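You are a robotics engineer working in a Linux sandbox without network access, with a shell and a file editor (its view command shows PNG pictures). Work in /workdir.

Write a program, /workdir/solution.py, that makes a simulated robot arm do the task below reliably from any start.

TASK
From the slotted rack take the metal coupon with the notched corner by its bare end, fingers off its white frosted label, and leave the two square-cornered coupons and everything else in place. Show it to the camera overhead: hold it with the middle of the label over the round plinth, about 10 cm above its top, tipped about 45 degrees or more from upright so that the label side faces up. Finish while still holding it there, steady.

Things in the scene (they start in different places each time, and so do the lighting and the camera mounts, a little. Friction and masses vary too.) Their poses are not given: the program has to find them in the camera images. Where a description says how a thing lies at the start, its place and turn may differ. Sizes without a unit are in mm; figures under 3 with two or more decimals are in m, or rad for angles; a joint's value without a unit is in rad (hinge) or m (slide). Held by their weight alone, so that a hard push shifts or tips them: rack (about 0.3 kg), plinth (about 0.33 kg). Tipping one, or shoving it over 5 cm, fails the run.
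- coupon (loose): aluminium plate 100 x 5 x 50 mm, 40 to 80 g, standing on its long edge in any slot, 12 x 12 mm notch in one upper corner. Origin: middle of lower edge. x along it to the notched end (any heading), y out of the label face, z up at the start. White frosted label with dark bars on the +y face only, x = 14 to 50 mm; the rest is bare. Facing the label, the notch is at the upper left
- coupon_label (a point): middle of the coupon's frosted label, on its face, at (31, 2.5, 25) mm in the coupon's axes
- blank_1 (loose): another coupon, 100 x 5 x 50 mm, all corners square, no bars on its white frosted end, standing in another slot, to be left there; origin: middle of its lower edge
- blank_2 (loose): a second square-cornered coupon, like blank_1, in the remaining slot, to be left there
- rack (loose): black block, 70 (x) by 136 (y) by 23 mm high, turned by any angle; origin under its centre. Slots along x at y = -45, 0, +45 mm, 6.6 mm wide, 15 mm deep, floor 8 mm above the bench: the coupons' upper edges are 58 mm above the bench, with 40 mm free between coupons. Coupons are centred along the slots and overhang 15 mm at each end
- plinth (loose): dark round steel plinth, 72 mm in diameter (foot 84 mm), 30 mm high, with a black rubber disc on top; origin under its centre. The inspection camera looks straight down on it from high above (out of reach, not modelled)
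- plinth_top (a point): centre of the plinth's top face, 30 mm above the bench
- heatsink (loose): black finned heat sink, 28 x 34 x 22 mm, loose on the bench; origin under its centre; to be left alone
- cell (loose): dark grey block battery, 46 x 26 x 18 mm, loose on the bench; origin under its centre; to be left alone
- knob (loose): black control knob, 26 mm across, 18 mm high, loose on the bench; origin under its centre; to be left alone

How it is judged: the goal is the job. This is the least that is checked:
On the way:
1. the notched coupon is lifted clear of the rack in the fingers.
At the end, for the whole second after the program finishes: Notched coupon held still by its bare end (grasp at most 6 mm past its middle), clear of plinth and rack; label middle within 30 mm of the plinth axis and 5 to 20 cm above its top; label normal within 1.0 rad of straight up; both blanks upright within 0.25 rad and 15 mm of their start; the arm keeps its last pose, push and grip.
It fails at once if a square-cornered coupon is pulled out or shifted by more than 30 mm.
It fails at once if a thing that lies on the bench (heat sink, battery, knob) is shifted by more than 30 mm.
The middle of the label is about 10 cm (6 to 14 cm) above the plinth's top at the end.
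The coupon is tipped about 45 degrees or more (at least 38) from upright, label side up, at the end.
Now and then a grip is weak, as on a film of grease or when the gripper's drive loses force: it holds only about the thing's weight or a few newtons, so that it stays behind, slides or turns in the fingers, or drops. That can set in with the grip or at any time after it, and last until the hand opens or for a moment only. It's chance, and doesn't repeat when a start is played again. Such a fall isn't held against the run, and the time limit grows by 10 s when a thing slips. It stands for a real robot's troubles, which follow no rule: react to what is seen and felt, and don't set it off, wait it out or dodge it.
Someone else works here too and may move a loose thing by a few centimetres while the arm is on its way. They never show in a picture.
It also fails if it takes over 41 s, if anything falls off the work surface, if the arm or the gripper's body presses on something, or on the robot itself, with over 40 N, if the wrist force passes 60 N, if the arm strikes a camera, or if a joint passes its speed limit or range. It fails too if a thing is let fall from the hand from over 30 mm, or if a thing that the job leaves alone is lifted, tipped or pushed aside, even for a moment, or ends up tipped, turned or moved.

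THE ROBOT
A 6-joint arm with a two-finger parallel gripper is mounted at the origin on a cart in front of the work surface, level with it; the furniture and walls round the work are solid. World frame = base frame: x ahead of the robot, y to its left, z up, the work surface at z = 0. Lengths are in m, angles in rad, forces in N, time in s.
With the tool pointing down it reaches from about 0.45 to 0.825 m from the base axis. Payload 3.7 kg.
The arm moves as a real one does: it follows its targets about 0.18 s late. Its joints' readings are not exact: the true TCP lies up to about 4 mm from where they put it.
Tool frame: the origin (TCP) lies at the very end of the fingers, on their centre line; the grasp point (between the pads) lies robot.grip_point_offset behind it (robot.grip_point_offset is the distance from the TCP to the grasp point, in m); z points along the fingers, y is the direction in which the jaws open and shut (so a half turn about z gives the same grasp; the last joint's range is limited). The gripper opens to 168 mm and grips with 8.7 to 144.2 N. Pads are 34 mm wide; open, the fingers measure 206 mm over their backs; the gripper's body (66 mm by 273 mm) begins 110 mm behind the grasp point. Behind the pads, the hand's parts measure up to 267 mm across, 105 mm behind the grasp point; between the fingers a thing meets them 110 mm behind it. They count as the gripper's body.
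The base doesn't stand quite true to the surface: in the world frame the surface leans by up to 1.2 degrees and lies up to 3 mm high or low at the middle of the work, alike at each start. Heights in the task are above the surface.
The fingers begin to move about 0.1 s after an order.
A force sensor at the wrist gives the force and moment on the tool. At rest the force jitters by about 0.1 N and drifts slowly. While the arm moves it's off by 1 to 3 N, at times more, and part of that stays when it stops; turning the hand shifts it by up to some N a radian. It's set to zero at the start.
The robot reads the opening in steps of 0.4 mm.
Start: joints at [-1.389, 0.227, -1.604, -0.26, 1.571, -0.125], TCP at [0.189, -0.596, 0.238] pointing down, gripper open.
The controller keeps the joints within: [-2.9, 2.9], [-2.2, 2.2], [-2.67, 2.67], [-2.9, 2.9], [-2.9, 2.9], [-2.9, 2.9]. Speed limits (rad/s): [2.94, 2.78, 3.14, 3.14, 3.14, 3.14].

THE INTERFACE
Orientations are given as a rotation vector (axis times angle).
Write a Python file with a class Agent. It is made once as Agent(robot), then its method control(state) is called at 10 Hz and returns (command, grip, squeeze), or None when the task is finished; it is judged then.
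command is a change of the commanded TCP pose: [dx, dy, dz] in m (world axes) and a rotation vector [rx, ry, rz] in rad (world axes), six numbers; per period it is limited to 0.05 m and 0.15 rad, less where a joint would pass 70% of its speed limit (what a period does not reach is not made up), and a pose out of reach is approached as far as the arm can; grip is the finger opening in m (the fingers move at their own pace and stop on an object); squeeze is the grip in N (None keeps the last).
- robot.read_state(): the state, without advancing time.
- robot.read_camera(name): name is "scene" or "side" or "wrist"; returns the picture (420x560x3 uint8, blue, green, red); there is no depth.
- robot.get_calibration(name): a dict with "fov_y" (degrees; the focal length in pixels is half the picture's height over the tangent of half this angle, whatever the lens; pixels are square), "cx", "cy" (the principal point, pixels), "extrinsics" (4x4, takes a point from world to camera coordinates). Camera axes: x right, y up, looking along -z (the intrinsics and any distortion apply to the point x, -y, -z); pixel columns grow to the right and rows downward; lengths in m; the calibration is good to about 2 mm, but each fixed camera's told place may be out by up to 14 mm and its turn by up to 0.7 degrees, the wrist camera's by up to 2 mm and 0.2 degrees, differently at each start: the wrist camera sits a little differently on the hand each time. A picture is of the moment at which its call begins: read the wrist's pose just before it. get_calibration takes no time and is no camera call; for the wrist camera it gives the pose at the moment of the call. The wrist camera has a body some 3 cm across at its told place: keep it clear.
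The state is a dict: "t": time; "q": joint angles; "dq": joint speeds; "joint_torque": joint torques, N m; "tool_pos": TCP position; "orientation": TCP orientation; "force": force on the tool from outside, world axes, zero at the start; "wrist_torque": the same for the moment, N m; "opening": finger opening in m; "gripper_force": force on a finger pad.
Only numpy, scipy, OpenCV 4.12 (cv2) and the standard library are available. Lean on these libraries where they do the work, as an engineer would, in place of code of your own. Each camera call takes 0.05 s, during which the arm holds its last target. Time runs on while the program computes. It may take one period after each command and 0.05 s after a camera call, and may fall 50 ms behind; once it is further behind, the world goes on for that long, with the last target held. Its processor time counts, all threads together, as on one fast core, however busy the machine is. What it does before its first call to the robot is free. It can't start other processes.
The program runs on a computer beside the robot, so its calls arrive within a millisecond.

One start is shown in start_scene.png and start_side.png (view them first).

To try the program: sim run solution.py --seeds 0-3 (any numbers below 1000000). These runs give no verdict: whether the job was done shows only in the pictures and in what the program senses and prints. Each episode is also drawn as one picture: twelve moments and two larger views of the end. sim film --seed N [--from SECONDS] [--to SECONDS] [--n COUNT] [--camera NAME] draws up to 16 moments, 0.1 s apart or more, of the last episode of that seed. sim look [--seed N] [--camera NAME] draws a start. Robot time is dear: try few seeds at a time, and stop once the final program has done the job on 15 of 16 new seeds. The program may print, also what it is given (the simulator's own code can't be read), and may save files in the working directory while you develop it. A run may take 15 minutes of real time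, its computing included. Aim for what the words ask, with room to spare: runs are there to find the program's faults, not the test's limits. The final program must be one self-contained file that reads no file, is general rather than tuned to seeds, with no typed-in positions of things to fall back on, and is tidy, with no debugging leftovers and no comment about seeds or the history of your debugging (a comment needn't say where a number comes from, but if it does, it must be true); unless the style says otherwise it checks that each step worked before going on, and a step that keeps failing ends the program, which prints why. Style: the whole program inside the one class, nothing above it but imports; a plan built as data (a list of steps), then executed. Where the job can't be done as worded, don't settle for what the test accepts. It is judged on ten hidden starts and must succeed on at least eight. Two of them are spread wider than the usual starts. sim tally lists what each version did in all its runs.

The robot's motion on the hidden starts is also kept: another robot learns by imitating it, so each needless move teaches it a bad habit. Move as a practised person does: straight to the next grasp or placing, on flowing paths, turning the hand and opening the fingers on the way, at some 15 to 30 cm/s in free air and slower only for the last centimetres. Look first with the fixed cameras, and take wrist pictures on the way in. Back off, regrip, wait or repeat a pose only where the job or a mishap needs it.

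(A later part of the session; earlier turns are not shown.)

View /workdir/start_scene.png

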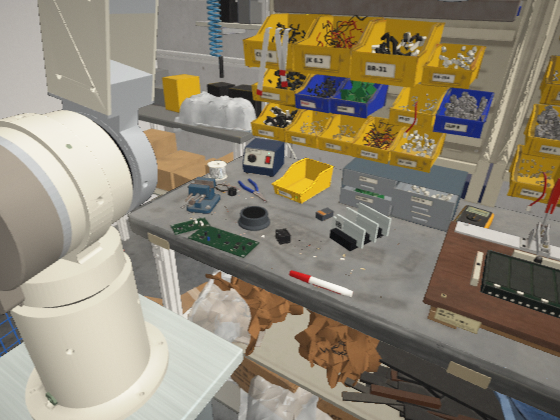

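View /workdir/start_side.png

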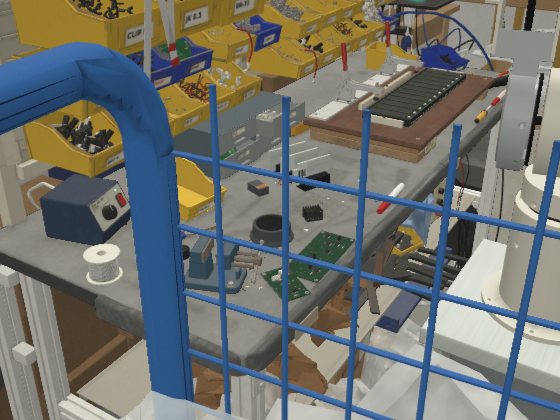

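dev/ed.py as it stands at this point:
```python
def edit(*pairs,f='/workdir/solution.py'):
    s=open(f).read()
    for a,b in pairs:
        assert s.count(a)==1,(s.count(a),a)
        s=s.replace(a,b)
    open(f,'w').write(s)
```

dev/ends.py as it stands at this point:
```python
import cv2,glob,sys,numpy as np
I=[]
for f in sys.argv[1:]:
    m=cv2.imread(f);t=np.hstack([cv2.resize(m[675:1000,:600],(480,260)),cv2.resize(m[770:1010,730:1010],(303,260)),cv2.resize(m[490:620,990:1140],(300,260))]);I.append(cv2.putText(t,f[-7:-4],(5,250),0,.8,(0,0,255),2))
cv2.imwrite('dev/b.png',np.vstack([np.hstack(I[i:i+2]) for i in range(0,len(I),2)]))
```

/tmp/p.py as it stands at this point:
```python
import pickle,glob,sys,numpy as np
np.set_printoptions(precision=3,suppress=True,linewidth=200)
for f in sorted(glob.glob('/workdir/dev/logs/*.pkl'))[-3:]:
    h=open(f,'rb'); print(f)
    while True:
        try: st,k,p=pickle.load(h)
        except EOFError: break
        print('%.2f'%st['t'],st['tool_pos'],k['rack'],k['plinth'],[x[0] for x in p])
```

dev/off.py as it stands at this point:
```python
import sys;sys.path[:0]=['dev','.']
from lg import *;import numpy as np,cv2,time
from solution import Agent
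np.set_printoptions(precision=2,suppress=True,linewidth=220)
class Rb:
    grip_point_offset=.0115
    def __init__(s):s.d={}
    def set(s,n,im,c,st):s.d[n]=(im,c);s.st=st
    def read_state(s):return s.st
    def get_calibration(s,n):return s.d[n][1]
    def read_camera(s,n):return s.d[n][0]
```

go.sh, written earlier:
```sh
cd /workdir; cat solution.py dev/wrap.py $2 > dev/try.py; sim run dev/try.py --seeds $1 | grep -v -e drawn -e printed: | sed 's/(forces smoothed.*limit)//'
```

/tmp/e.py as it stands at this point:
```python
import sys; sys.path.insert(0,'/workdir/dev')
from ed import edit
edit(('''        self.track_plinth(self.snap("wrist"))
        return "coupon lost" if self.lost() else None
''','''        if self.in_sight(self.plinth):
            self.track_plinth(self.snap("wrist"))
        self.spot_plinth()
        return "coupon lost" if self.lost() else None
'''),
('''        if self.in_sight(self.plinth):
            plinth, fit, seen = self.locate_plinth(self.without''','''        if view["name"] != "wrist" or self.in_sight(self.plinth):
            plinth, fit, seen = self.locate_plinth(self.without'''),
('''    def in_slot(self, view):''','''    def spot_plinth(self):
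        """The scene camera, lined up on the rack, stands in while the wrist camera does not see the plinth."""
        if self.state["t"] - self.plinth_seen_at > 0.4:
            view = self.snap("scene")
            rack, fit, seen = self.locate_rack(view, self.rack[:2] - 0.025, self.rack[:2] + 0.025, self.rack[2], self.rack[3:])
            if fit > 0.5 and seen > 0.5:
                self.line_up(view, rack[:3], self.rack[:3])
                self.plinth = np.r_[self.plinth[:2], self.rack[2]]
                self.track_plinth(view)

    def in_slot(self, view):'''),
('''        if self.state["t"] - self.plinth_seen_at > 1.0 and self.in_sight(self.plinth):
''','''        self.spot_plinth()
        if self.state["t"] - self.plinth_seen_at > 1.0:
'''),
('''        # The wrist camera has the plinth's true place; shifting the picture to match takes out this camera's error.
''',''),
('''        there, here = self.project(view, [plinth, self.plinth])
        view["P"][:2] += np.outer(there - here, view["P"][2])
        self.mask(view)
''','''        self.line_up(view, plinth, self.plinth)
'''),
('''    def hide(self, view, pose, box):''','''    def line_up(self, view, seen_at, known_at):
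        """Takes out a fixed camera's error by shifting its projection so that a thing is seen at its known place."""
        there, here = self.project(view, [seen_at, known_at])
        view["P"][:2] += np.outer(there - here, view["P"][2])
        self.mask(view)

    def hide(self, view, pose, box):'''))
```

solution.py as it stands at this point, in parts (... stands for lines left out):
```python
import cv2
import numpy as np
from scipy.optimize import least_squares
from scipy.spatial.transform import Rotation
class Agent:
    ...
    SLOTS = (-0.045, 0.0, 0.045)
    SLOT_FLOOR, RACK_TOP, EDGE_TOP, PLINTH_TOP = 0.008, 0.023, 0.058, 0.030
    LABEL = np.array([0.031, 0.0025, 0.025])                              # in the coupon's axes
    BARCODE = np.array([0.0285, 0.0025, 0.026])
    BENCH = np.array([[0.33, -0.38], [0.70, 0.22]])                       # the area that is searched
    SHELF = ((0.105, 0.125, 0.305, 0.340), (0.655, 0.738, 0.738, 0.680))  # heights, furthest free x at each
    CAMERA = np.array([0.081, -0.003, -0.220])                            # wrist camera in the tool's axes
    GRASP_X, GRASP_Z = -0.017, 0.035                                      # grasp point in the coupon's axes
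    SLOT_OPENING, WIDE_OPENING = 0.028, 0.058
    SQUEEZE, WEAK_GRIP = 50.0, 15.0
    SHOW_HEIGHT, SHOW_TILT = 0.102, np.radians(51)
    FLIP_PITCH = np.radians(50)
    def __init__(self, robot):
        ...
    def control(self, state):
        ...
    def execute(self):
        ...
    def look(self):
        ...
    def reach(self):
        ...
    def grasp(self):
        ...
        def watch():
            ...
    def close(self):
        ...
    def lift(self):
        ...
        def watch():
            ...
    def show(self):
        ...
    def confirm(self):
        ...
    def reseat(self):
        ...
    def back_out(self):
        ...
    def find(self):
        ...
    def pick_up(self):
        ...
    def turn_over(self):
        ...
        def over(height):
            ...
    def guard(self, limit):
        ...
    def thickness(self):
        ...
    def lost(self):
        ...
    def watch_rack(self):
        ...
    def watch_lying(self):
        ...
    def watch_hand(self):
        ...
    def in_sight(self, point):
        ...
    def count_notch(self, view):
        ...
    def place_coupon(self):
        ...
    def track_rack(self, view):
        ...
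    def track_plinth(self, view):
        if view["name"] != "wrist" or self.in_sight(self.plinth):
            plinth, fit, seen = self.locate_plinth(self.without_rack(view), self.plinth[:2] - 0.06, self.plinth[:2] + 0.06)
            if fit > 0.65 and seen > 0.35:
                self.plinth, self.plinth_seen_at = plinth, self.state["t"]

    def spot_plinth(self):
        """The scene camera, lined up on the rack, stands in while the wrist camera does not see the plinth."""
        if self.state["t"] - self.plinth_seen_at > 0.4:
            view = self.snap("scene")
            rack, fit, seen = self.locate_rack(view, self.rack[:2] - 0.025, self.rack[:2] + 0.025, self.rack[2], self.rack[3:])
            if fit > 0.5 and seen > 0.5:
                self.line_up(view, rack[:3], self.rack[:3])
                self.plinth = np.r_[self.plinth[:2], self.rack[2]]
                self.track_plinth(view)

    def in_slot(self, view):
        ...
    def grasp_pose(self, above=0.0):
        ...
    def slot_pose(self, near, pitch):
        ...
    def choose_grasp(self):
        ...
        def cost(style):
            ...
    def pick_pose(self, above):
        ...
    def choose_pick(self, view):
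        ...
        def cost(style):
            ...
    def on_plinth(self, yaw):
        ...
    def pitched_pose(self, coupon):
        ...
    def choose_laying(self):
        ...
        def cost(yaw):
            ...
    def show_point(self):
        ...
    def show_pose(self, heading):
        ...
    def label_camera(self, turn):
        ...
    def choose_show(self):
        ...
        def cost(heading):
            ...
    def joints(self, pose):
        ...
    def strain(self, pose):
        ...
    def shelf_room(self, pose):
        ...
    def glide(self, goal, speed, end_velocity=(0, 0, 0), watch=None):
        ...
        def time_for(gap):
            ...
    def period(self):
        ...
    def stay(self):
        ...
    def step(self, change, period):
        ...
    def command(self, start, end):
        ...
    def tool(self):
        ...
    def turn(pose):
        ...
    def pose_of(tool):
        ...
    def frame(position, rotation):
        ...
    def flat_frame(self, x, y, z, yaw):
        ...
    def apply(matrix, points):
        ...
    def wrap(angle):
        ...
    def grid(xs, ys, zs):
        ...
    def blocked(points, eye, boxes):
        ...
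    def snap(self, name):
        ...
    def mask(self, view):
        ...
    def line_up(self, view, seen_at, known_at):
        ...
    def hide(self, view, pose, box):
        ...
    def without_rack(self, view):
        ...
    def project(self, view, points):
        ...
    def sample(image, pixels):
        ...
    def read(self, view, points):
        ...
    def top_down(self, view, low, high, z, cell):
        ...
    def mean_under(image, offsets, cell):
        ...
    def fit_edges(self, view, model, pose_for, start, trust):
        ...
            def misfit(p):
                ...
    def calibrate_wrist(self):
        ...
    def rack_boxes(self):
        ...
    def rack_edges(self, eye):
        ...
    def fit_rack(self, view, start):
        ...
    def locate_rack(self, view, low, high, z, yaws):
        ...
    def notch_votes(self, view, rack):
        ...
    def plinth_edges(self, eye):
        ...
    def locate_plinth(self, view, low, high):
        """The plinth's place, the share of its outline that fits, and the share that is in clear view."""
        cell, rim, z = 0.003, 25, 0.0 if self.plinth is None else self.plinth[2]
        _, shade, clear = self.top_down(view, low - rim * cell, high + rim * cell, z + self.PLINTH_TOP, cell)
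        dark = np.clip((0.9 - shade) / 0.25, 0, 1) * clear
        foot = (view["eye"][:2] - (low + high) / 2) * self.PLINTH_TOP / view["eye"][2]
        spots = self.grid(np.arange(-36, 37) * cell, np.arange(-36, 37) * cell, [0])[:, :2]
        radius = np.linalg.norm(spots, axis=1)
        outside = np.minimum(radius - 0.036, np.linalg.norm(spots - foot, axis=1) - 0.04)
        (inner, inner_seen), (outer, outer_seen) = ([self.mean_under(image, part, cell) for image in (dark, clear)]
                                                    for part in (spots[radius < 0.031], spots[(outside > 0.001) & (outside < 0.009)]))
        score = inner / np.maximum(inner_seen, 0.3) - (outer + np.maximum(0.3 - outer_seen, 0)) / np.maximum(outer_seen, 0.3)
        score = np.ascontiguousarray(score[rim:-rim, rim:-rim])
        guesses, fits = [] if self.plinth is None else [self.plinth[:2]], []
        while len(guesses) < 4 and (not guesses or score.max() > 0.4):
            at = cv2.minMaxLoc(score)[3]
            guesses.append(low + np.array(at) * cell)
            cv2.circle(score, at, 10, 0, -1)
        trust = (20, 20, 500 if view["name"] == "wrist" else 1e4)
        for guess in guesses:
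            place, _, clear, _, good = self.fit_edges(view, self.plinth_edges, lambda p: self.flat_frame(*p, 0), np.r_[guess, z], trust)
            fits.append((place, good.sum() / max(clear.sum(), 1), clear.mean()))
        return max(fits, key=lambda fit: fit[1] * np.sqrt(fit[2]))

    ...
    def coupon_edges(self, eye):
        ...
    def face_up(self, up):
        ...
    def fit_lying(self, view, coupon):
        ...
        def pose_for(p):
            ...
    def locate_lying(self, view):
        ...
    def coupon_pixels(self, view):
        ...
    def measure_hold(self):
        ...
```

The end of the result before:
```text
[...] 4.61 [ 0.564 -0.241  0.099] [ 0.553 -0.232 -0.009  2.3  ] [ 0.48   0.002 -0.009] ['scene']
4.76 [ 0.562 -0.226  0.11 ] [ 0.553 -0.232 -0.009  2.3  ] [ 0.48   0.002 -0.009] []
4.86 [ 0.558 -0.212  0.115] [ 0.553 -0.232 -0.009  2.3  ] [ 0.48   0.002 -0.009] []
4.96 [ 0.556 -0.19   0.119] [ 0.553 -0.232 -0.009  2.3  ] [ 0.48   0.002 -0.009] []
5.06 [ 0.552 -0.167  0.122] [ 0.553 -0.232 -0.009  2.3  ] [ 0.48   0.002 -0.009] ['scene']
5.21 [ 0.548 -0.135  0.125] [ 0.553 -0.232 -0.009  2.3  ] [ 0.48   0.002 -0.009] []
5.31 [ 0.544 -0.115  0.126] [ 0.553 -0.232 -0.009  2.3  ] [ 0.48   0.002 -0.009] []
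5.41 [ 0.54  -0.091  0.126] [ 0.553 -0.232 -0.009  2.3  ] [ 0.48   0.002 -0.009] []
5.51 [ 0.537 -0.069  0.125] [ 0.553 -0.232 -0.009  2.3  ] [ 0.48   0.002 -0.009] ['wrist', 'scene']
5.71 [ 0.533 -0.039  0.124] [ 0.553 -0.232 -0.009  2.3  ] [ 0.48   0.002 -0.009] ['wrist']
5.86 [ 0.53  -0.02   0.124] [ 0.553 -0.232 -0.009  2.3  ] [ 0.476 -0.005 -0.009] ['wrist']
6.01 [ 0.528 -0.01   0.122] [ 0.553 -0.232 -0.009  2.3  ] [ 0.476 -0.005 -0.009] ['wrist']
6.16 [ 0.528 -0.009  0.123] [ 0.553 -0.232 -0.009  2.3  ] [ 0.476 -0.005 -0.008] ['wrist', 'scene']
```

```bash
cd /workdir && cat > /tmp/e.py <<'E'
import sys; sys.path.insert(0,'/workdir/dev')
from ed import edit
edit(('''        if self.state["t"] - self.plinth_seen_at > 0.4:
''','''        if not self.in_sight(self.plinth) or self.state["t"] - self.plinth_seen_at > 0.4:
'''))
E
python3 /tmp/e.py; sim run solution.py --seeds 400-407 | sed 's/(forces smoothed.*limit)//' | grep -v -e printed: -e drawn; python3 dev/ends.py $(ls -t pics/film_*_40[0-7].png | head -8 | sort)
```

View /workdir/dev/b.png

```text
seed 400: ran (7.82 s, 0.07 s of it while the program computed)
  peaks : {'wrist_N': 2.49, 'joint_speed': 0.28}
    The label is shown over the plinth.
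seed 401: ran (7.67 s, 0.07 s of it while the program computed)
  peaks : {'wrist_N': 3.51, 'joint_speed': 0.31}; upsets: ['plinth was moved 19 mm at 3.6 s']
    The label is shown over the plinth.
seed 402: ran (8.47 s, 0.07 s of it while the program computed)
  peaks : {'wrist_N': 2.65, 'joint_speed': 0.38}; upsets: ['plinth was moved 20 mm at 2.7 s']
    The label is shown over the plinth.
seed 403: ran (7.97 s, 0.07 s of it while the program computed)
  peaks : {'wrist_N': 2.56, 'joint_speed': 0.28}; upsets: ['plinth was moved 28 mm at 2.6 s']
    The label is shown over the plinth.
seed 404: ran (7.18 s, 0.08 s of it while the program computed)
  peaks : {'wrist_N': 2.63, 'joint_speed': 0.38}; upsets: ['plinth was moved 27 mm at 4.6 s']
    The label is shown over the plinth.
seed 405: ran (7.92 s, 0.07 s of it while the program computed)
  peaks : {'wrist_N': 2.24, 'joint_speed': 0.3}
    The label is shown over the plinth.
seed 406: ran (8.02 s, 0.07 s of it while the program computed)
  peaks : {'wrist_N': 2.41, 'joint_speed': 0.25}
    The label is shown over the plinth.
seed 407: ran (9.07 s, 0.07 s of it while the program computed)
  peaks : {'wrist_N': 2.31, 'joint_speed': 0.22}
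    3.7 s, lift: grip weak
    The label is shown over the plinth.
8 run
```

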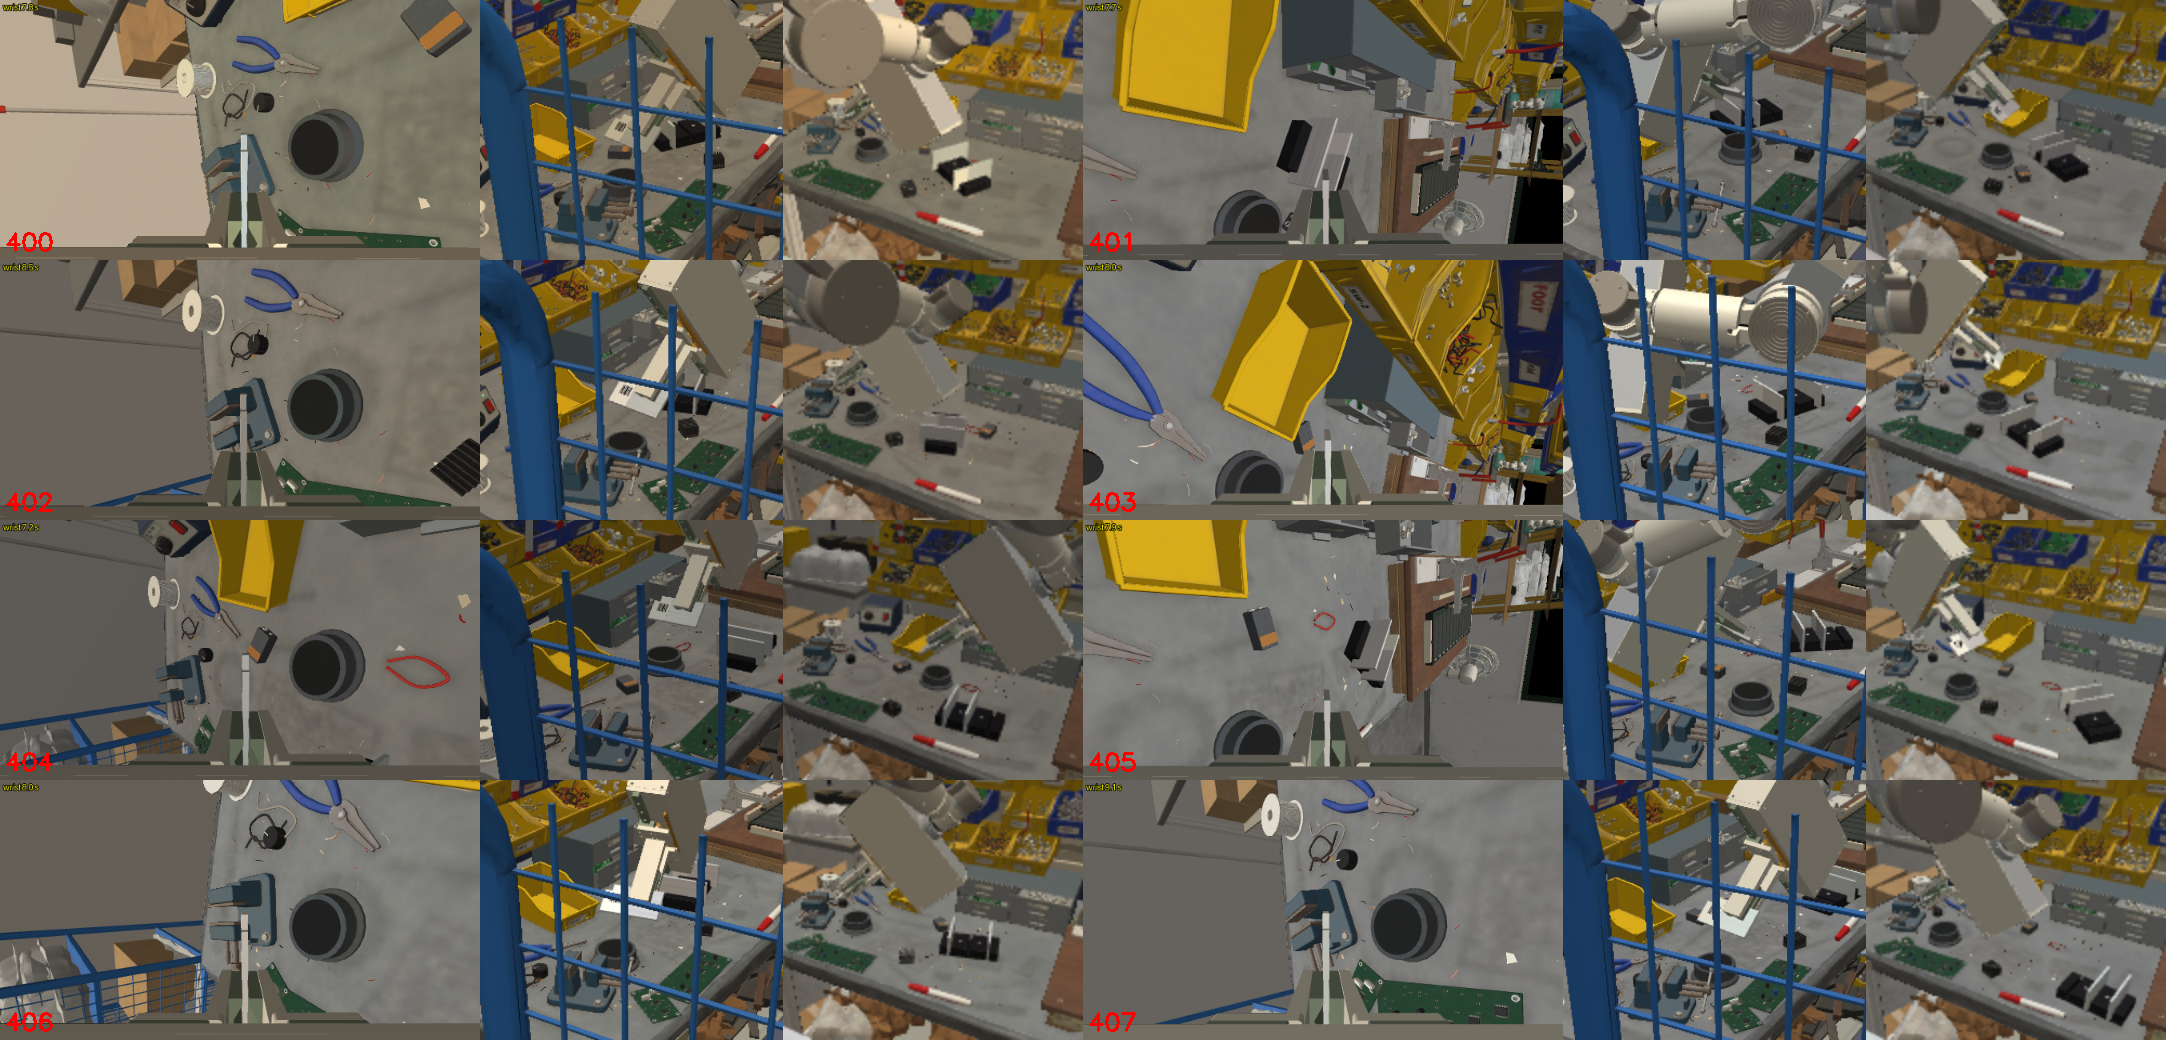

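```bash
cd /workdir && sim run solution.py --seeds 408-415 | sed 's/(forces smoothed.*limit)//' | grep -v -e printed: -e drawn; python3 dev/ends.py $(ls -t pics/film_*_4{08,09,10,11,12,13,14,15}.png | head -8 | sort); sim tally | tail -4; python3 -m pyflakes solution.py 2>&1 | head; grep -n -i -e seed -e 'open(' solution.py
```

View /workdir/dev/b.png

```text
seed 408: ran (8.42 s, 0.07 s of it while the program computed)
  peaks : {'wrist_N': 3.71, 'joint_speed': 0.27}; upsets: ['plinth was moved 26 mm at 2.9 s']
    The label is shown over the plinth.
seed 409: ran (8.82 s, 0.07 s of it while the program computed)
  peaks : {'wrist_N': 2.88, 'joint_speed': 0.3}
    6.9 s, confirm: label off target
    The label is shown over the plinth.
seed 410: ran (10.47 s, 0.07 s of it while the program computed)
  peaks : {'wrist_N': 5.75, 'joint_speed': 0.39}
    6.5 s, confirm: label off target
    7.2 s, confirm: label off target
    7.7 s, confirm: label off target
    8.4 s, confirm: label off target
    9.1 s, confirm: label off target
    Giving up in step 'confirm': label off target.
seed 411: ran (9.22 s, 0.07 s of it while the program computed)
  peaks : {'wrist_N': 2.39, 'joint_speed': 0.32}; upsets: ['plinth was moved 29 mm at 6.7 s']
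    The label is shown over the plinth.
seed 412: ran (8.17 s, 0.07 s of it while the program computed)
  peaks : {'wrist_N': 2.28, 'joint_speed': 0.27}
    The label is shown over the plinth.
seed 413: ran (7.52 s, 0.07 s of it while the program computed)
  peaks : {'wrist_N': 3.17, 'joint_speed': 0.39}; upsets: ['plinth was moved 29 mm at 3.2 s']
    The label is shown over the plinth.
seed 414: ran (7.27 s, 0.07 s of it while the program computed)
  peaks : {'wrist_N': 2.38, 'joint_speed': 0.31}
    The label is shown over the plinth.
seed 415: ran (7.52 s, 0.07 s of it while the program computed)
  peaks : {'wrist_N': 2.49, 'joint_speed': 0.4}
    The label is shown over the plinth.
8 run
version 21, solution.py: 16 runs, on seeds 300-315; peak wrist force 4 N, highest fall 0 mm, largest shift of a thing to be left alone 2 mm
version 22, dev/try.py: 3 runs, on seeds 301,306,312; peak wrist force 4 N, highest fall 0 mm, largest shift of a thing to be left alone 0 mm
version 23, dev/try.py: 3 runs, on seeds 301,306,312; peak wrist force 4 N, highest fall 0 mm, largest shift of a thing to be left alone 0 mm
version 24, solution.py as it stands: 16 runs, on seeds 400-415; peak wrist force 6 N, highest fall 0 mm, largest shift of a thing to be left alone 2 mm
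```

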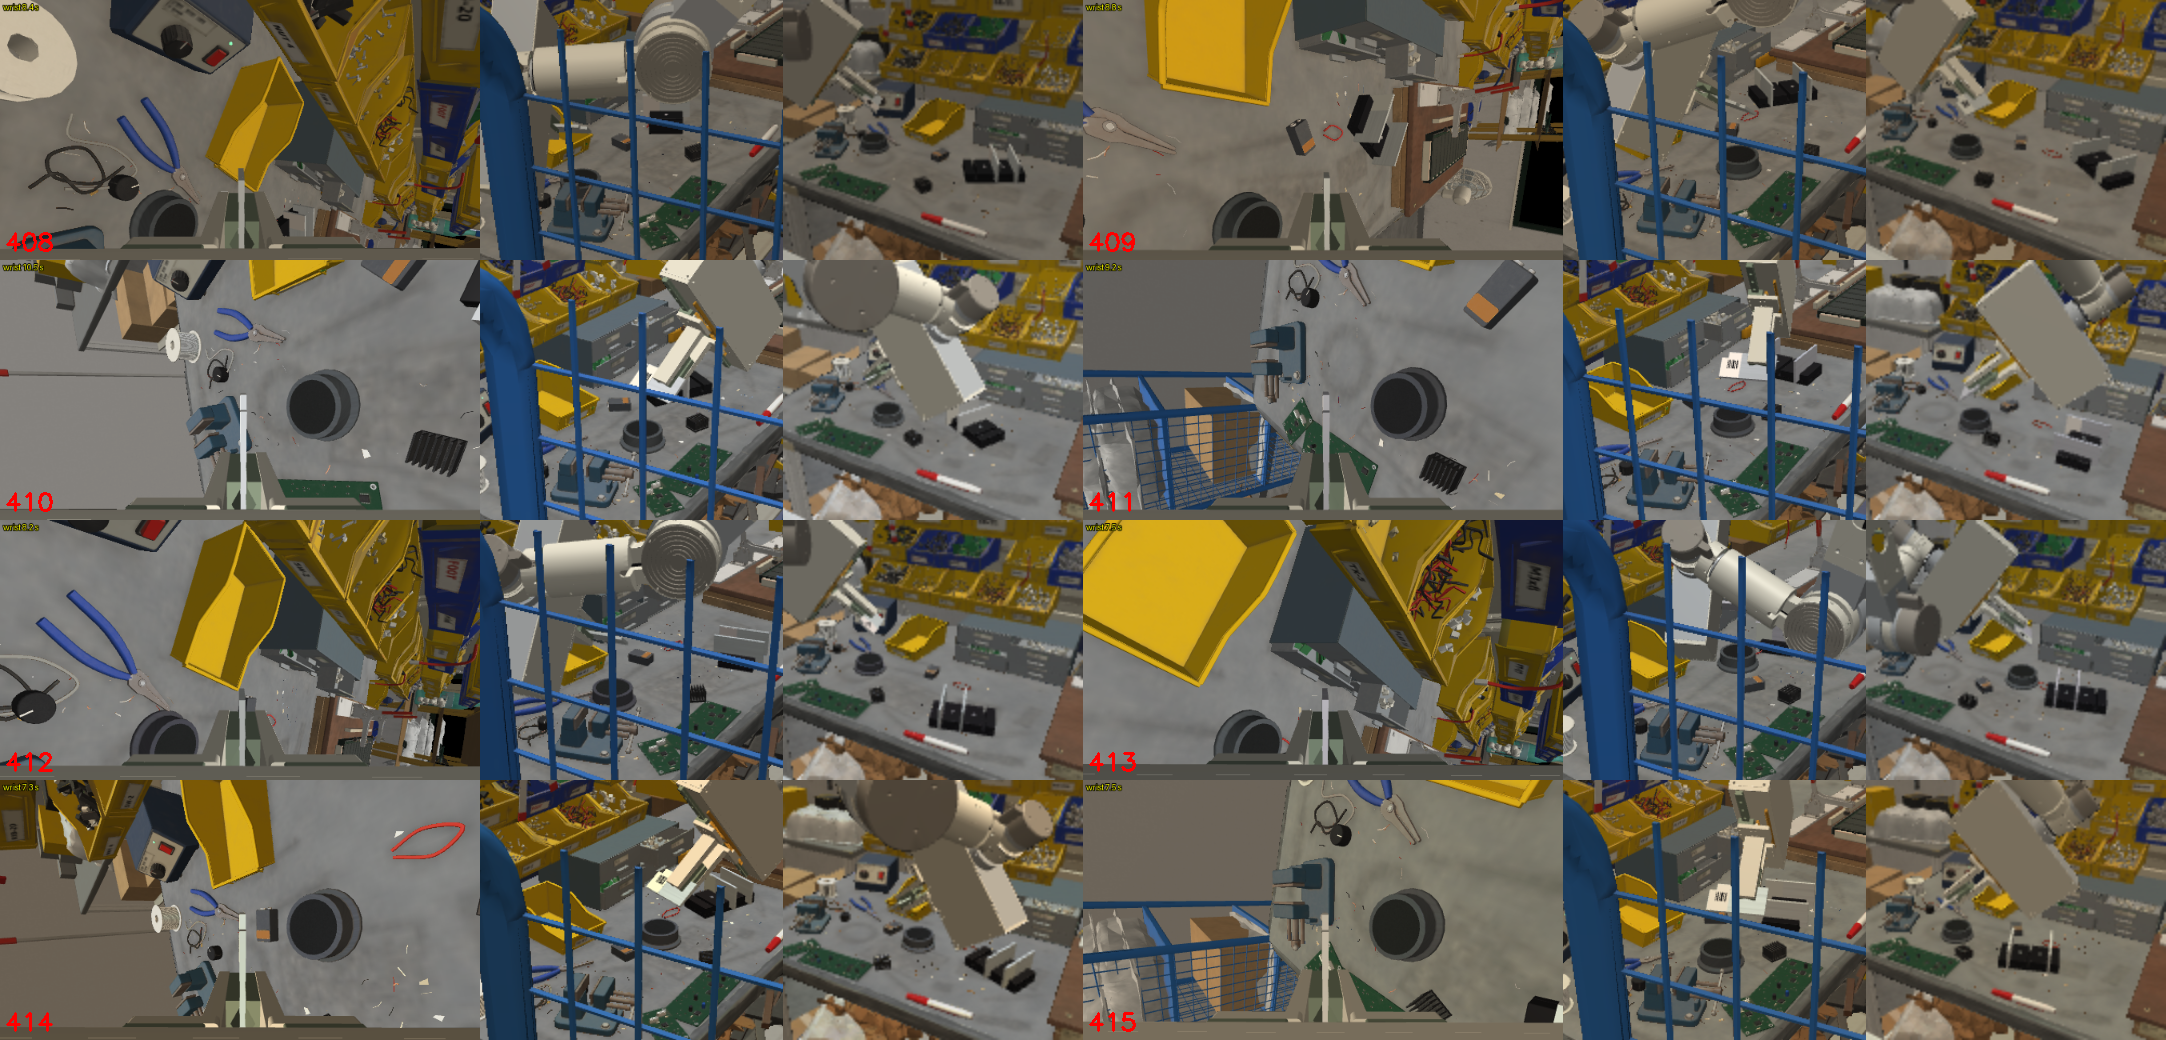

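```bash
cd /workdir && sh dev/go.sh 409-410; cat > /tmp/p.py <<'E'
import pickle,glob,sys,numpy as np
np.set_printoptions(precision=3,suppress=True,linewidth=200)
for f in sorted(glob.glob('/workdir/dev/logs/*.pkl'))[-2:]:
    h=open(f,'rb'); print(f)
    while True:
        try: st,k,p=pickle.load(h)
        except EOFError: break
        if st['t']>5.3: print('%.2f'%st['t'],st['tool_pos'],k['sent'][3:],k['plinth'],k['held'][:3,3],k['held'][0,:3],[x[0] for x in p])
E
python3 /tmp/p.py; cat dev/t22.py
```

```text
seed 409: ran (8.37 s, 0.07 s of it while the program computed)
  peaks : {'wrist_N': 2.87, 'joint_speed': 0.3}
    confirm t=7.0 label off [-0.0628 -1.5335  0.4906] tip 51 votes [-9.3 14.6] F 50 room 0.072 lean 0.00
    The label is shown over the plinth.
seed 410: ran (10.52 s, 0.12 s of it while the program computed)
  peaks : {'wrist_N': 5.75, 'joint_speed': 0.39}
    confirm t=6.5 label off [  3.0185  39.6584 -38.4809] tip 51 votes [-15.  11.] F 50 room 0.216 lean 0.00
    6.5 s, confirm: label off target
    confirm t=7.2 label off [ -3.4708 -31.2408  25.3699] tip 51 votes [-15.  11.] F 50 room 0.208 lean 0.00
    7.2 s, confirm: label off target
    confirm t=7.7 label off [-50.617   40.322  -21.9016] tip 51 votes [-15.  11.] F 50 room 0.203 lean 0.00
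    7.7 s, confirm: label off target
    confirm t=8.4 label off [ 49.7443 -37.3315  20.5648] tip 51 votes [-15.  11.] F 50 room 0.150 lean 0.00
    8.4 s, confirm: label off target
    confirm t=9.2 label off [ -4.7668  51.3507 -39.2305] tip 51 votes [-15.  11.] F 50 room 0.204 lean 0.00
    9.2 s, confirm: label off target
    Giving up in step 'confirm': label off target.
2 run
/workdir/dev/logs/1799222047196_474673.pkl
5.32 [ 0.583 -0.206  0.129] [-0.492 -0.012 -0.335] [ 0.501  0.026 -0.009] [-0.021 -0.     0.025] [-0.996  0.     0.09 ] ['scene']
5.47 [ 0.579 -0.173  0.131] [-0.584 -0.    -0.268] [ 0.501  0.026 -0.009] [-0.021 -0.     0.025] [-0.996  0.     0.09 ] ['scene']
5.62 [ 0.574 -0.138  0.131] [-0.67   0.011 -0.205] [ 0.501  0.026 -0.009] [-0.021 -0.     0.025] [-0.996  0.     0.09 ] ['scene']
5.77 [ 0.568 -0.103  0.13 ] [-0.748  0.021 -0.148] [ 0.501  0.026 -0.009] [-0.021 -0.     0.025] [-0.996  0.     0.09 ] ['scene']
5.92 [ 0.563 -0.069  0.128] [-0.812  0.03  -0.101] [ 0.501  0.026 -0.009] [-0.021 -0.     0.025] [-0.996  0.     0.09 ] ['scene']
6.07 [ 0.559 -0.039  0.126] [-0.859  0.036 -0.067] [ 0.501  0.026 -0.009] [-0.021 -0.     0.025] [-0.996  0.     0.09 ] ['wrist']
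6.22 [ 0.556 -0.013  0.123] [-0.885  0.039 -0.048] [ 0.501  0.026 -0.009] [-0.021 -0.     0.025] [-0.996  0.     0.09 ] ['wrist']
6.37 [0.553 0.007 0.121] [-0.892  0.04  -0.043] [ 0.491  0.016 -0.009] [-0.021 -0.     0.025] [-0.996  0.     0.09 ] ['wrist']
6.52 [0.551 0.019 0.12 ] [-0.889  0.04  -0.045] [ 0.491  0.016 -0.009] [-0.021 -0.     0.025] [-0.996  0.     0.09 ] ['wrist']
6.67 [0.548 0.02  0.119] [-0.889  0.04  -0.045] [ 0.491  0.016 -0.009] [-0.021 -0.     0.025] [-0.996  0.     0.09 ] ['wrist']
6.82 [0.542 0.015 0.12 ] [-0.889  0.04  -0.045] [ 0.491  0.016 -0.008] [-0.021 -0.     0.025] [-0.996  0.     0.09 ] ['wrist']
6.97 [0.541 0.013 0.121] [-0.889  0.04  -0.045] [ 0.491  0.017 -0.008] [-0.021 -0.     0.025] [-0.996  0.     0.09 ] ['wrist', 'scene']
/workdir/dev/logs/1799222047197_827554.pkl
5.33 [ 0.499 -0.099  0.129] [ 0.606 -0.202 -0.37 ] [ 0.504  0.051 -0.022] [ 0.016 -0.     0.025] [1.    0.001 0.003] ['wrist']
5.47 [ 0.49  -0.064  0.13 ] [ 0.706 -0.235 -0.35 ] [ 0.501  0.049 -0.022] [ 0.016 -0.     0.025] [1.    0.001 0.003] ['wrist']
5.62 [ 0.481 -0.029  0.128] [ 0.783 -0.261 -0.334] [ 0.504  0.049 -0.022] [ 0.016 -0.     0.025] [1.    0.001 0.003] ['wrist']
5.78 [0.472 0.004 0.123] [ 0.832 -0.277 -0.324] [ 0.504  0.048 -0.021] [ 0.016 -0.     0.025] [1.    0.001 0.003] ['wrist']
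5.92 [0.465 0.032 0.118] [ 0.844 -0.281 -0.321] [ 0.504  0.048 -0.021] [ 0.016 -0.     0.025] [1.    0.001 0.003] ['wrist']
6.08 [0.461 0.05  0.113] [ 0.844 -0.281 -0.321] [ 0.504  0.048 -0.021] [ 0.016 -0.     0.025] [1.    0.001 0.003] ['wrist']
6.22 [0.459 0.058 0.111] [ 0.844 -0.281 -0.321] [ 0.504  0.048 -0.021] [ 0.016 -0.     0.025] [1.    0.001 0.003] ['wrist']
6.38 [0.459 0.06  0.111] [ 0.844 -0.281 -0.321] [ 0.505  0.04  -0.005] [ 0.003 -0.     0.053] [0.912 0.001 0.409] ['wrist', 'scene', 'side', 'wrist']
6.67 [0.457 0.061 0.11 ] [ 0.844 -0.282 -0.321] [ 0.505  0.04  -0.005] [ 0.003 -0.     0.053] [0.912 0.001 0.409] ['wrist']
6.83 [0.456 0.048 0.123] [ 0.844 -0.282 -0.321] [ 0.505  0.04  -0.005] [ 0.003 -0.     0.053] [0.912 0.001 0.409] ['wrist']
6.97 [0.457 0.026 0.146] [ 0.844 -0.282 -0.321] [ 0.505  0.04  -0.005] [ 0.003 -0.     0.053] [0.912 0.001 0.409] ['wrist']
7.12 [0.456 0.02  0.152] [ 0.865 -0.207 -0.234] [ 0.505  0.04  -0.005] [ 0.02  -0.     0.031] [ 0.995  0.001 -0.102] ['wrist', 'side', 'wrist']
7.38 [0.455 0.021 0.151] [ 0.865 -0.207 -0.234] [ 0.505  0.04  -0.005] [ 0.02  -0.     0.031] [ 0.995  0.001 -0.102] ['wrist']
7.53 [0.458 0.038 0.136] [ 0.865 -0.207 -0.234] [ 0.505  0.04  -0.005] [ 0.02  -0.     0.031] [ 0.995  0.001 -0.102] ['wrist']
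7.67 [0.457 0.047 0.127] [ 0.866 -0.207 -0.234] [ 0.505  0.04  -0.005] [-0.046 -0.     0.02 ] [0.404 0.001 0.915] ['wrist', 'side', 'wrist']
7.92 [0.46  0.045 0.129] [ 0.866 -0.207 -0.234] [ 0.505  0.04  -0.005] [-0.046 -0.     0.02 ] [0.404 0.001 0.915] ['wrist']
8.07 [0.482 0.027 0.141] [ 0.866 -0.207 -0.234] [ 0.505  0.04  -0.005] [-0.046 -0.     0.02 ] [0.404 0.001 0.915] ['wrist']
8.22 [0.502 0.012 0.148] [ 0.866 -0.207 -0.234] [ 0.505  0.04  -0.005] [-0.046 -0.     0.02 ] [0.404 0.001 0.915] ['wrist']
8.38 [0.507 0.007 0.149] [ 0.866 -0.207 -0.234] [ 0.504  0.04  -0.005] [ 0.016 -0.     0.031] [1.    0.001 0.003] ['wrist', 'side', 'wrist']
8.68 [0.507 0.007 0.15 ] [ 0.866 -0.207 -0.234] [ 0.505  0.04  -0.005] [ 0.016 -0.     0.031] [1.    0.001 0.003] ['wrist']
8.82 [0.483 0.025 0.139] [ 0.866 -0.207 -0.234] [ 0.505  0.04  -0.005] [ 0.016 -0.     0.031] [1.    0.001 0.003] ['wrist']
8.97 [0.464 0.038 0.134] [ 0.866 -0.207 -0.234] [ 0.505  0.04  -0.005] [ 0.016 -0.     0.031] [1.    0.001 0.003] ['wrist']
9.12 [0.459 0.042 0.132] [ 0.866 -0.207 -0.234] [ 0.505  0.04  -0.005] [-0.008 -0.     0.057] [0.497 0.001 0.867] ['wrist', 'side']
from off import *
np.set_printoptions(precision=1)
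out=[]
d0=pickle.load(open(sorted(glob.glob('dev/start_*'))[0],'rb'))
for i in (-2,-1):
    L=load(i);j=[n for n,(st,k,ps) in enumerate(L) if n>3 and any(p[0]!='wrist' for p in ps)][0];p=L[j][2][-1];k=L[j][1]
    print([x[1]['plinth']*1e3 for x in L[j-14:j+1:2]])
    r=Rb();[r.set(n,*d0[n],d0['state']) for n in('scene','side')];r.set(*p);A=Agent(r);A.rack,A.plinth,A.held,A.notch=k['rack'],k['plinth'],L[j-1][1]['held'],k['notch']
    v=A.snap(p[0]);pl,f,s=A.locate_plinth(v,A.plinth[:2]-.045,A.plinth[:2]+.045);a,b=A.project(v,[pl,A.plinth]);print(f,s,a-b)
    c=A.project(v,A.state['tool_pos']-[0,0,.04]).round()-60
    im=cv2.resize(p[1][int(c[1]):int(c[1])+120,int(c[0]):int(c[0])+120],None,fx=6,fy=6,interpolation=cv2.INTER_CUBIC)
    for h,col in((A.held,(0,0,255)),(k['held'],(255,0,0))):
      for q in A.project(v,A.apply(A.tool()@h,A.coupon_edges((0,1,0))[:,:3]))+a-b: cv2.circle(im,np.int32((q-c+.5)*6),2,col,-1)
    for q in A.project(v,A.plinth_edges(v['eye']-pl)[:,:3]+pl): cv2.circle(im,np.int32((q-c+.5)*6),2,(0,255,0),-1)
    for q in A.project(v,A.apply(A.tool(),A.grid((-.017,.017),(-.0025,.0025,.02,-.02),[0])))+a-b: cv2.circle(im,np.int32((q-c+.5)*6),3,(255,0,255),-1)
    out.append(im)
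cv2.imwrite('dev/a.png',np.hstack(out))
```

```bash
cd /workdir && cat > dev/t24.py <<'E'
from off import *
np.set_printoptions(precision=1)
L=load(-1)
for st,k,ps in L[8:48]: print('%.2f'%st['t'],k['rack']*[1e3,1e3,1e3,57],k['plinth']*1e3,[p[0] for p in ps])
out=[]
d0=pickle.load(open(sorted(glob.glob('dev/start_*'))[0],'rb'))
h0=L[40][1]['held']
for j,(st,k,ps) in enumerate(L):
  for p in ps:
    if p[0]!='side' or j<3: continue
    r=Rb();[r.set(n,*d0[n],d0['state']) for n in('scene','side')];r.set(*p);A=Agent(r);A.rack,A.plinth,A.held,A.notch=k['rack'],k['plinth'],h0,k['notch']
    v=A.snap(p[0]);pl,f,s=A.locate_plinth(v,A.plinth[:2]-.045,A.plinth[:2]+.045);a,b=A.project(v,[pl,A.plinth]);print(f,s,a-b)
    A.line_up(v,pl,A.plinth)
    c=A.project(v,A.state['tool_pos']-[0,0,.04]).round()-60
    src=(p[1]*(0.6+0.4*v['clear'][...,None])).astype('u1')
    im=cv2.resize(src[int(c[1]):int(c[1])+120,int(c[0]):int(c[0])+120],None,fx=5,fy=5,interpolation=cv2.INTER_CUBIC)
    for h,col in((h0,(0,0,255)),(k['held'],(0,255,255))):
      for q in A.project(v,A.apply(A.tool()@h,A.coupon_edges((0,1,0))[:,:3])): cv2.circle(im,np.int32((q-c+.5)*5),2,col,-1)
    for q in A.project(v,A.plinth_edges(v['eye']-A.plinth)[:,:3]+A.plinth): cv2.circle(im,np.int32((q-c+.5)*5),2,(0,255,0),-1)
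    out.append(im)
W=[p for st,k,ps in L for p in ps if p[0]=='wrist' and p[3]['t']>6][0]
out.append(cv2.resize(W[1][:,70:490],(600,600)))
cv2.imwrite('dev/a.png',np.vstack([np.hstack(out[:3]),np.hstack(out[3:6])]))
E
python3 dev/t24.py
```

View /workdir/dev/a.png

```text
0.97 [ 559.5 -177.4   -0.   149.6] [506.2  32.   -0. ] []
1.07 [ 559.5 -177.4   -0.   149.6] [506.2  32.   -0. ] []
1.18 [ 559.5 -177.4   -0.   149.6] [506.2  32.   -0. ] []
1.27 [ 559.5 -177.4   -0.   149.6] [506.2  32.   -0. ] []
1.38 [ 559.5 -177.4   -0.   149.6] [506.2  32.   -0. ] []
1.48 [ 559.5 -177.4   -0.   149.6] [506.2  32.   -0. ] []
1.57 [ 560.  -168.8   -6.5  150.4] [506.2  32.   -0. ] ['wrist']
1.73 [ 559.9 -169.2   -6.2  150.5] [506.2  32.   -0. ] ['wrist']
1.88 [ 560.  -169.1   -6.7  150.6] [506.2  32.   -0. ] ['wrist']
2.02 [ 560.  -169.2   -6.8  150.7] [506.2  32.   -0. ] ['wrist']
2.17 [ 560.  -169.2   -7.1  150.7] [506.2  32.   -0. ] ['wrist']
2.33 [ 560.  -169.3   -7.5  150.7] [506.2  32.   -0. ] ['wrist']
2.48 [ 559.9 -169.5   -7.3  150.7] [506.2  32.   -0. ] ['wrist']
2.62 [ 559.9 -169.5   -7.6  150.9] [506.2  32.   -0. ] ['wrist']
2.77 [ 559.9 -169.7   -7.4  150.9] [506.2  32.   -0. ] ['wrist']
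2.92 [ 559.9 -169.6   -7.6  150.9] [506.2  32.   -0. ] ['wrist']
3.08 [ 559.8 -169.6   -7.6  150.8] [506.2  32.   -0. ] ['wrist']
3.23 [ 559.9 -169.7   -7.6  150.9] [506.2  32.   -0. ] ['wrist']
3.38 [ 560.  -169.7   -7.6  150.8] [506.2  32.   -0. ] ['wrist']
3.52 [ 560.  -169.7   -7.6  150.8] [506.2  32.   -0. ] []
3.62 [ 560.  -169.7   -7.6  150.8] [506.2  32.   -0. ] []
3.73 [ 560.  -169.7   -7.6  150.8] [506.2  32.   -0. ] []
3.83 [ 560.  -169.7   -7.6  150.8] [506.2  32.   -0. ] ['scene']
3.98 [ 560.  -169.7   -7.6  150.8] [506.2  32.   -0. ] ['scene']
4.12 [ 560.  -169.7   -7.6  150.8] [506.2  32.   -0. ] ['scene']
4.28 [ 560.  -169.7   -7.6  150.8] [506.2  32.   -0. ] ['scene']
4.42 [ 560.  -169.7   -7.6  150.8] [506.2  32.   -0. ] ['scene']
4.58 [ 560.  -169.7   -7.6  150.8] [505.7  41.1  -7.6] ['scene']
4.72 [ 560.  -169.7   -7.6  150.8] [505.6  40.5  -7.6] ['scene']
4.88 [ 560.  -169.7   -7.6  150.8] [505.6  40.5  -7.6] ['wrist']
5.03 [ 560.  -169.7   -7.6  150.8] [505.6  40.5  -7.6] ['wrist']
5.17 [ 560.  -169.7   -7.6  150.8] [503.2  41.2  -7.5] ['wrist']
5.33 [ 560.  -169.7   -7.6  150.8] [504.1  51.1 -22.3] ['wrist']
5.47 [ 560.  -169.7   -7.6  150.8] [501.3  48.8 -22.1] ['wrist']
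5.62 [ 560.  -169.7   -7.6  150.8] [504.   48.5 -21.6] ['wrist']
5.78 [ 560.  -169.7   -7.6  150.8] [503.9  48.  -21. ] ['wrist']
5.92 [ 560.  -169.7   -7.6  150.8] [503.9  48.  -21. ] ['wrist']
6.08 [ 560.  -169.7   -7.6  150.8] [503.9  48.  -21. ] ['wrist']
6.22 [ 560.  -169.7   -7.6  150.8] [503.9  48.  -21. ] ['wrist']
6.38 [ 560.  -169.7   -7.6  150.8] [505.   40.1  -5.3] ['wrist', 'scene', 'side', 'wrist']
0.7560975609756098 0.8541666666666666 [-2.  -0.6]
0.7317073170731707 0.8541666666666666 [-1.9 -0.4]
0.7317073170731707 0.8541666666666666 [-2.  -0.4]
0.7560975609756098 0.8541666666666666 [-2.2 -0.6]
0.7560975609756098 0.8541666666666666 [-2.1 -0.4]
```

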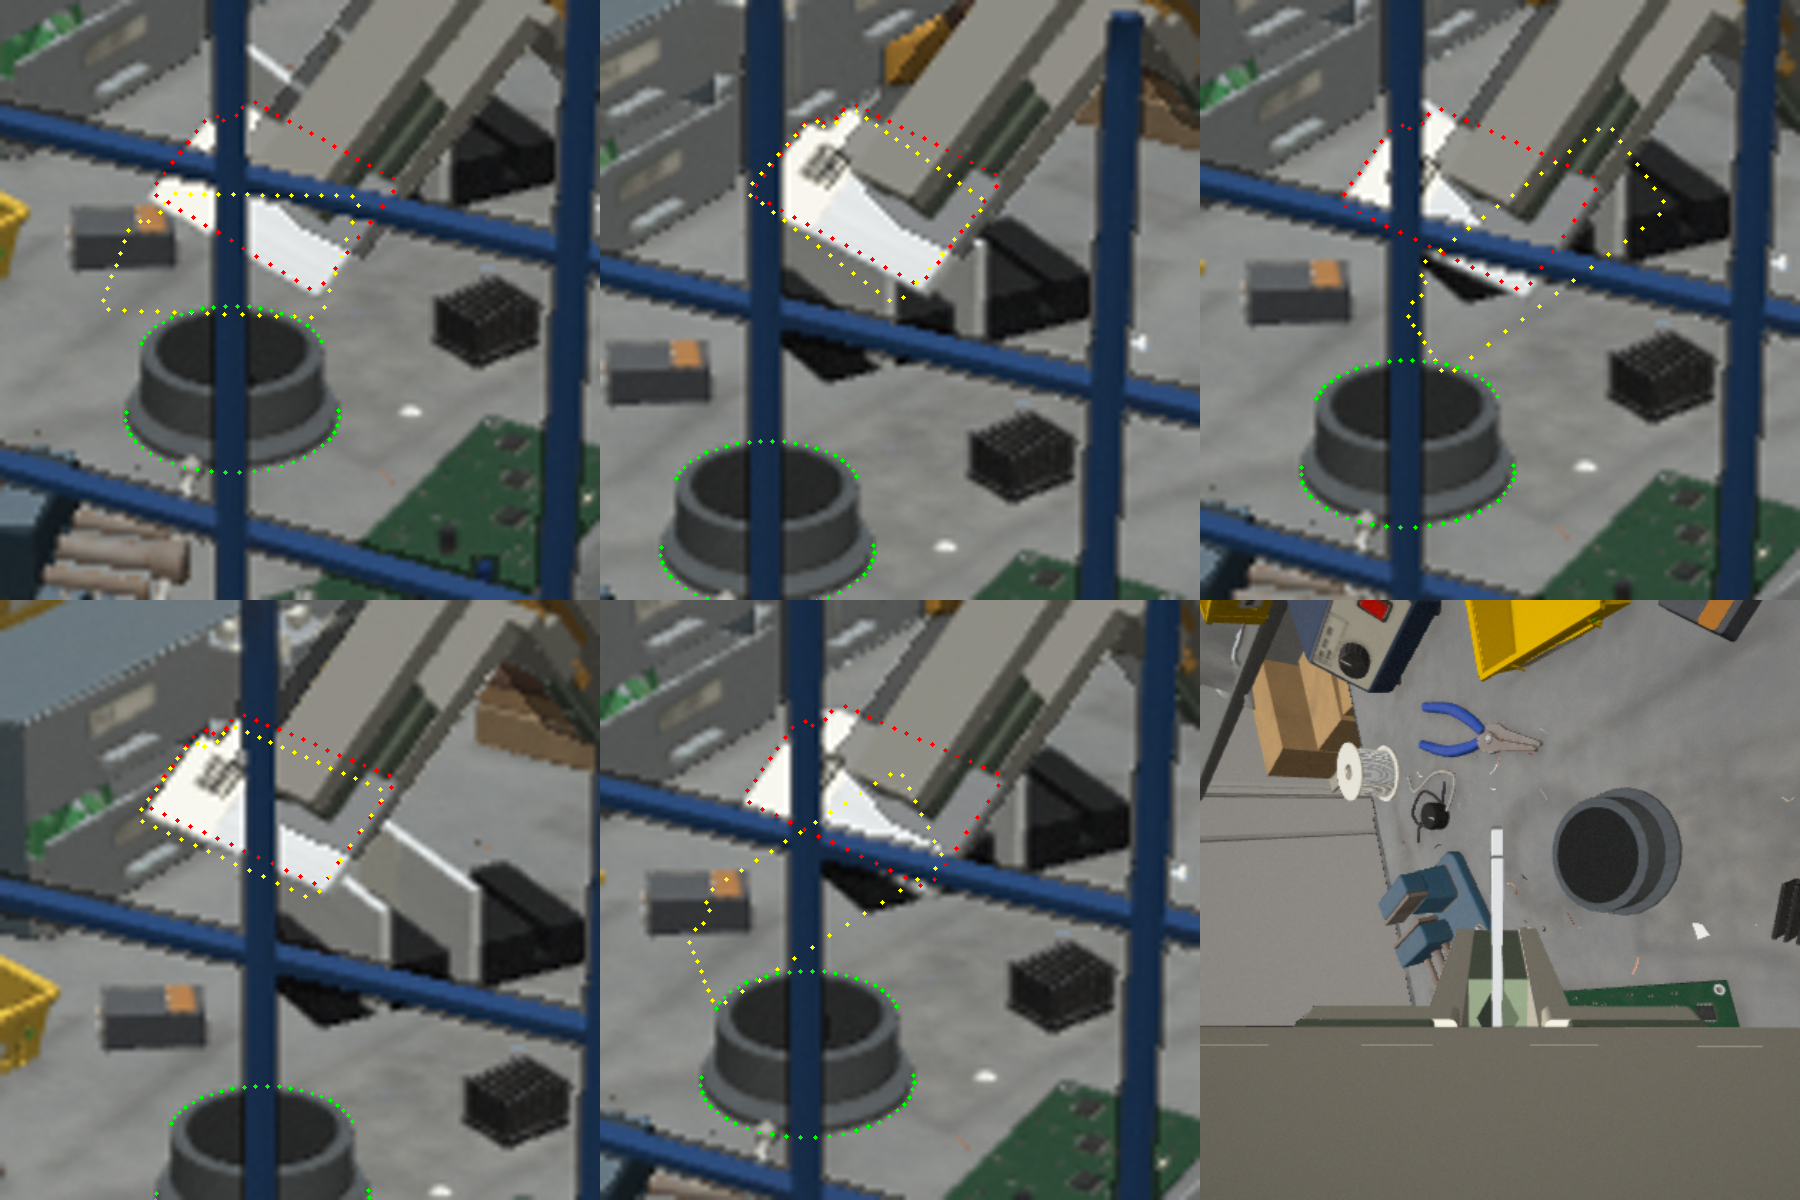

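```bash
cd /workdir && cp solution.py dev/v24.py && cat > /tmp/e.py <<'E'
import sys; sys.path.insert(0,'/workdir/dev')
from ed import edit
edit(('''                self.plinth = np.r_[self.plinth[:2], self.rack[2]]
''',''),
('''0.003, 25, 0.0 if self.plinth is None else self.plinth[2]''','''0.003, 25, self.rack[2]'''),
('''            if fit > 0.65 and seen > 0.35:
''','''            if fit > 0.65 and seen > 0.35 and abs(plinth[2] - self.rack[2]) < 0.01:
'''))
E
python3 /tmp/e.py; cat > dev/t25.py <<'E'
from off import *
from scipy.spatial.transform import Rotation as R
np.set_printoptions(precision=1)
d0=pickle.load(open(sorted(glob.glob('dev/start_*'))[0],'rb'))
n=len(glob.glob('dev/logs/*'));cases=[]
for i in range(n):
    L=load(i)
    for j,(st,k,ps) in enumerate(L):
        if j<5 or k.get('held') is None or k['plinth'] is None or len(k['plinth'])<3: continue
        for p in ps:
            if p[0]!='wrist' and p[3]['tool_pos'][2]>.1 and np.linalg.norm(p[3]['tool_pos'][:2]-k['plinth'][:2])<.08 and np.abs(p[3]['dq']).max()<.1:
                h=[x[1]['held'] for x in L[:j] if x[1].get('held') is not None]
                cases.append((i,p,k,h[0],h[-1]))
print(len(cases),[(c[0],c[1][0]) for c in cases])
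pickle.dump(cases,open('dev/cases.pkl','wb'))
E
python3 dev/t25.py; grep -l measure_hold dev/t*.py; cat $(grep -l measure_hold dev/t[0-9]*.py | tail -1)
```

```text
22 [(38, 'side'), (40, 'side'), (42, 'side'), (43, 'side'), (43, 'side'), (44, 'side'), (45, 'side'), (46, 'scene'), (46, 'scene'), (47, 'scene'), (47, 'scene'), (49, 'scene'), (49, 'scene'), (50, 'scene'), (51, 'scene'), (52, 'scene'), (53, 'scene'), (53, 'side'), (53, 'side'), (53, 'side'), (53, 'side'), (53, 'side')]
dev/t11.py
dev/t19.py
dev/try.py
from off import *
src=open('solution.py').read().replace("        if scores.max() > max(","        print('%.2f %.2f %.2f'%(scores.max(),unmoved,barcode),shifts[best_shift]*1e3,best_turn-16)\n        if scores.max() > max(")
g={};exec(src,g)
d0=pickle.load(open(sorted(glob.glob('dev/start_*'))[0],'rb'))
for i in range(18,len(glob.glob('dev/logs/*'))):
    L=load(i);k=L[-1][1];P=[p for st,_,ps in L for p in ps]
    if P[-1][0]=='wrist' or k['held'] is None or len(k['plinth'])==2 and 0: continue
    r=Rb();[r.set(n,*d0[n],d0['state']) for n in('scene','side')];r.set(*P[-1]);A=g['Agent'](r);A.rack,A.held,A.notch=k['rack'],L[-2][1]['held'],k['notch'];A.plinth=np.r_[k['plinth'],-.005][:3]
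    A.label_camera=lambda t:(1,P[-1][0]);print(i,end=' ');A.measure_hold()
```

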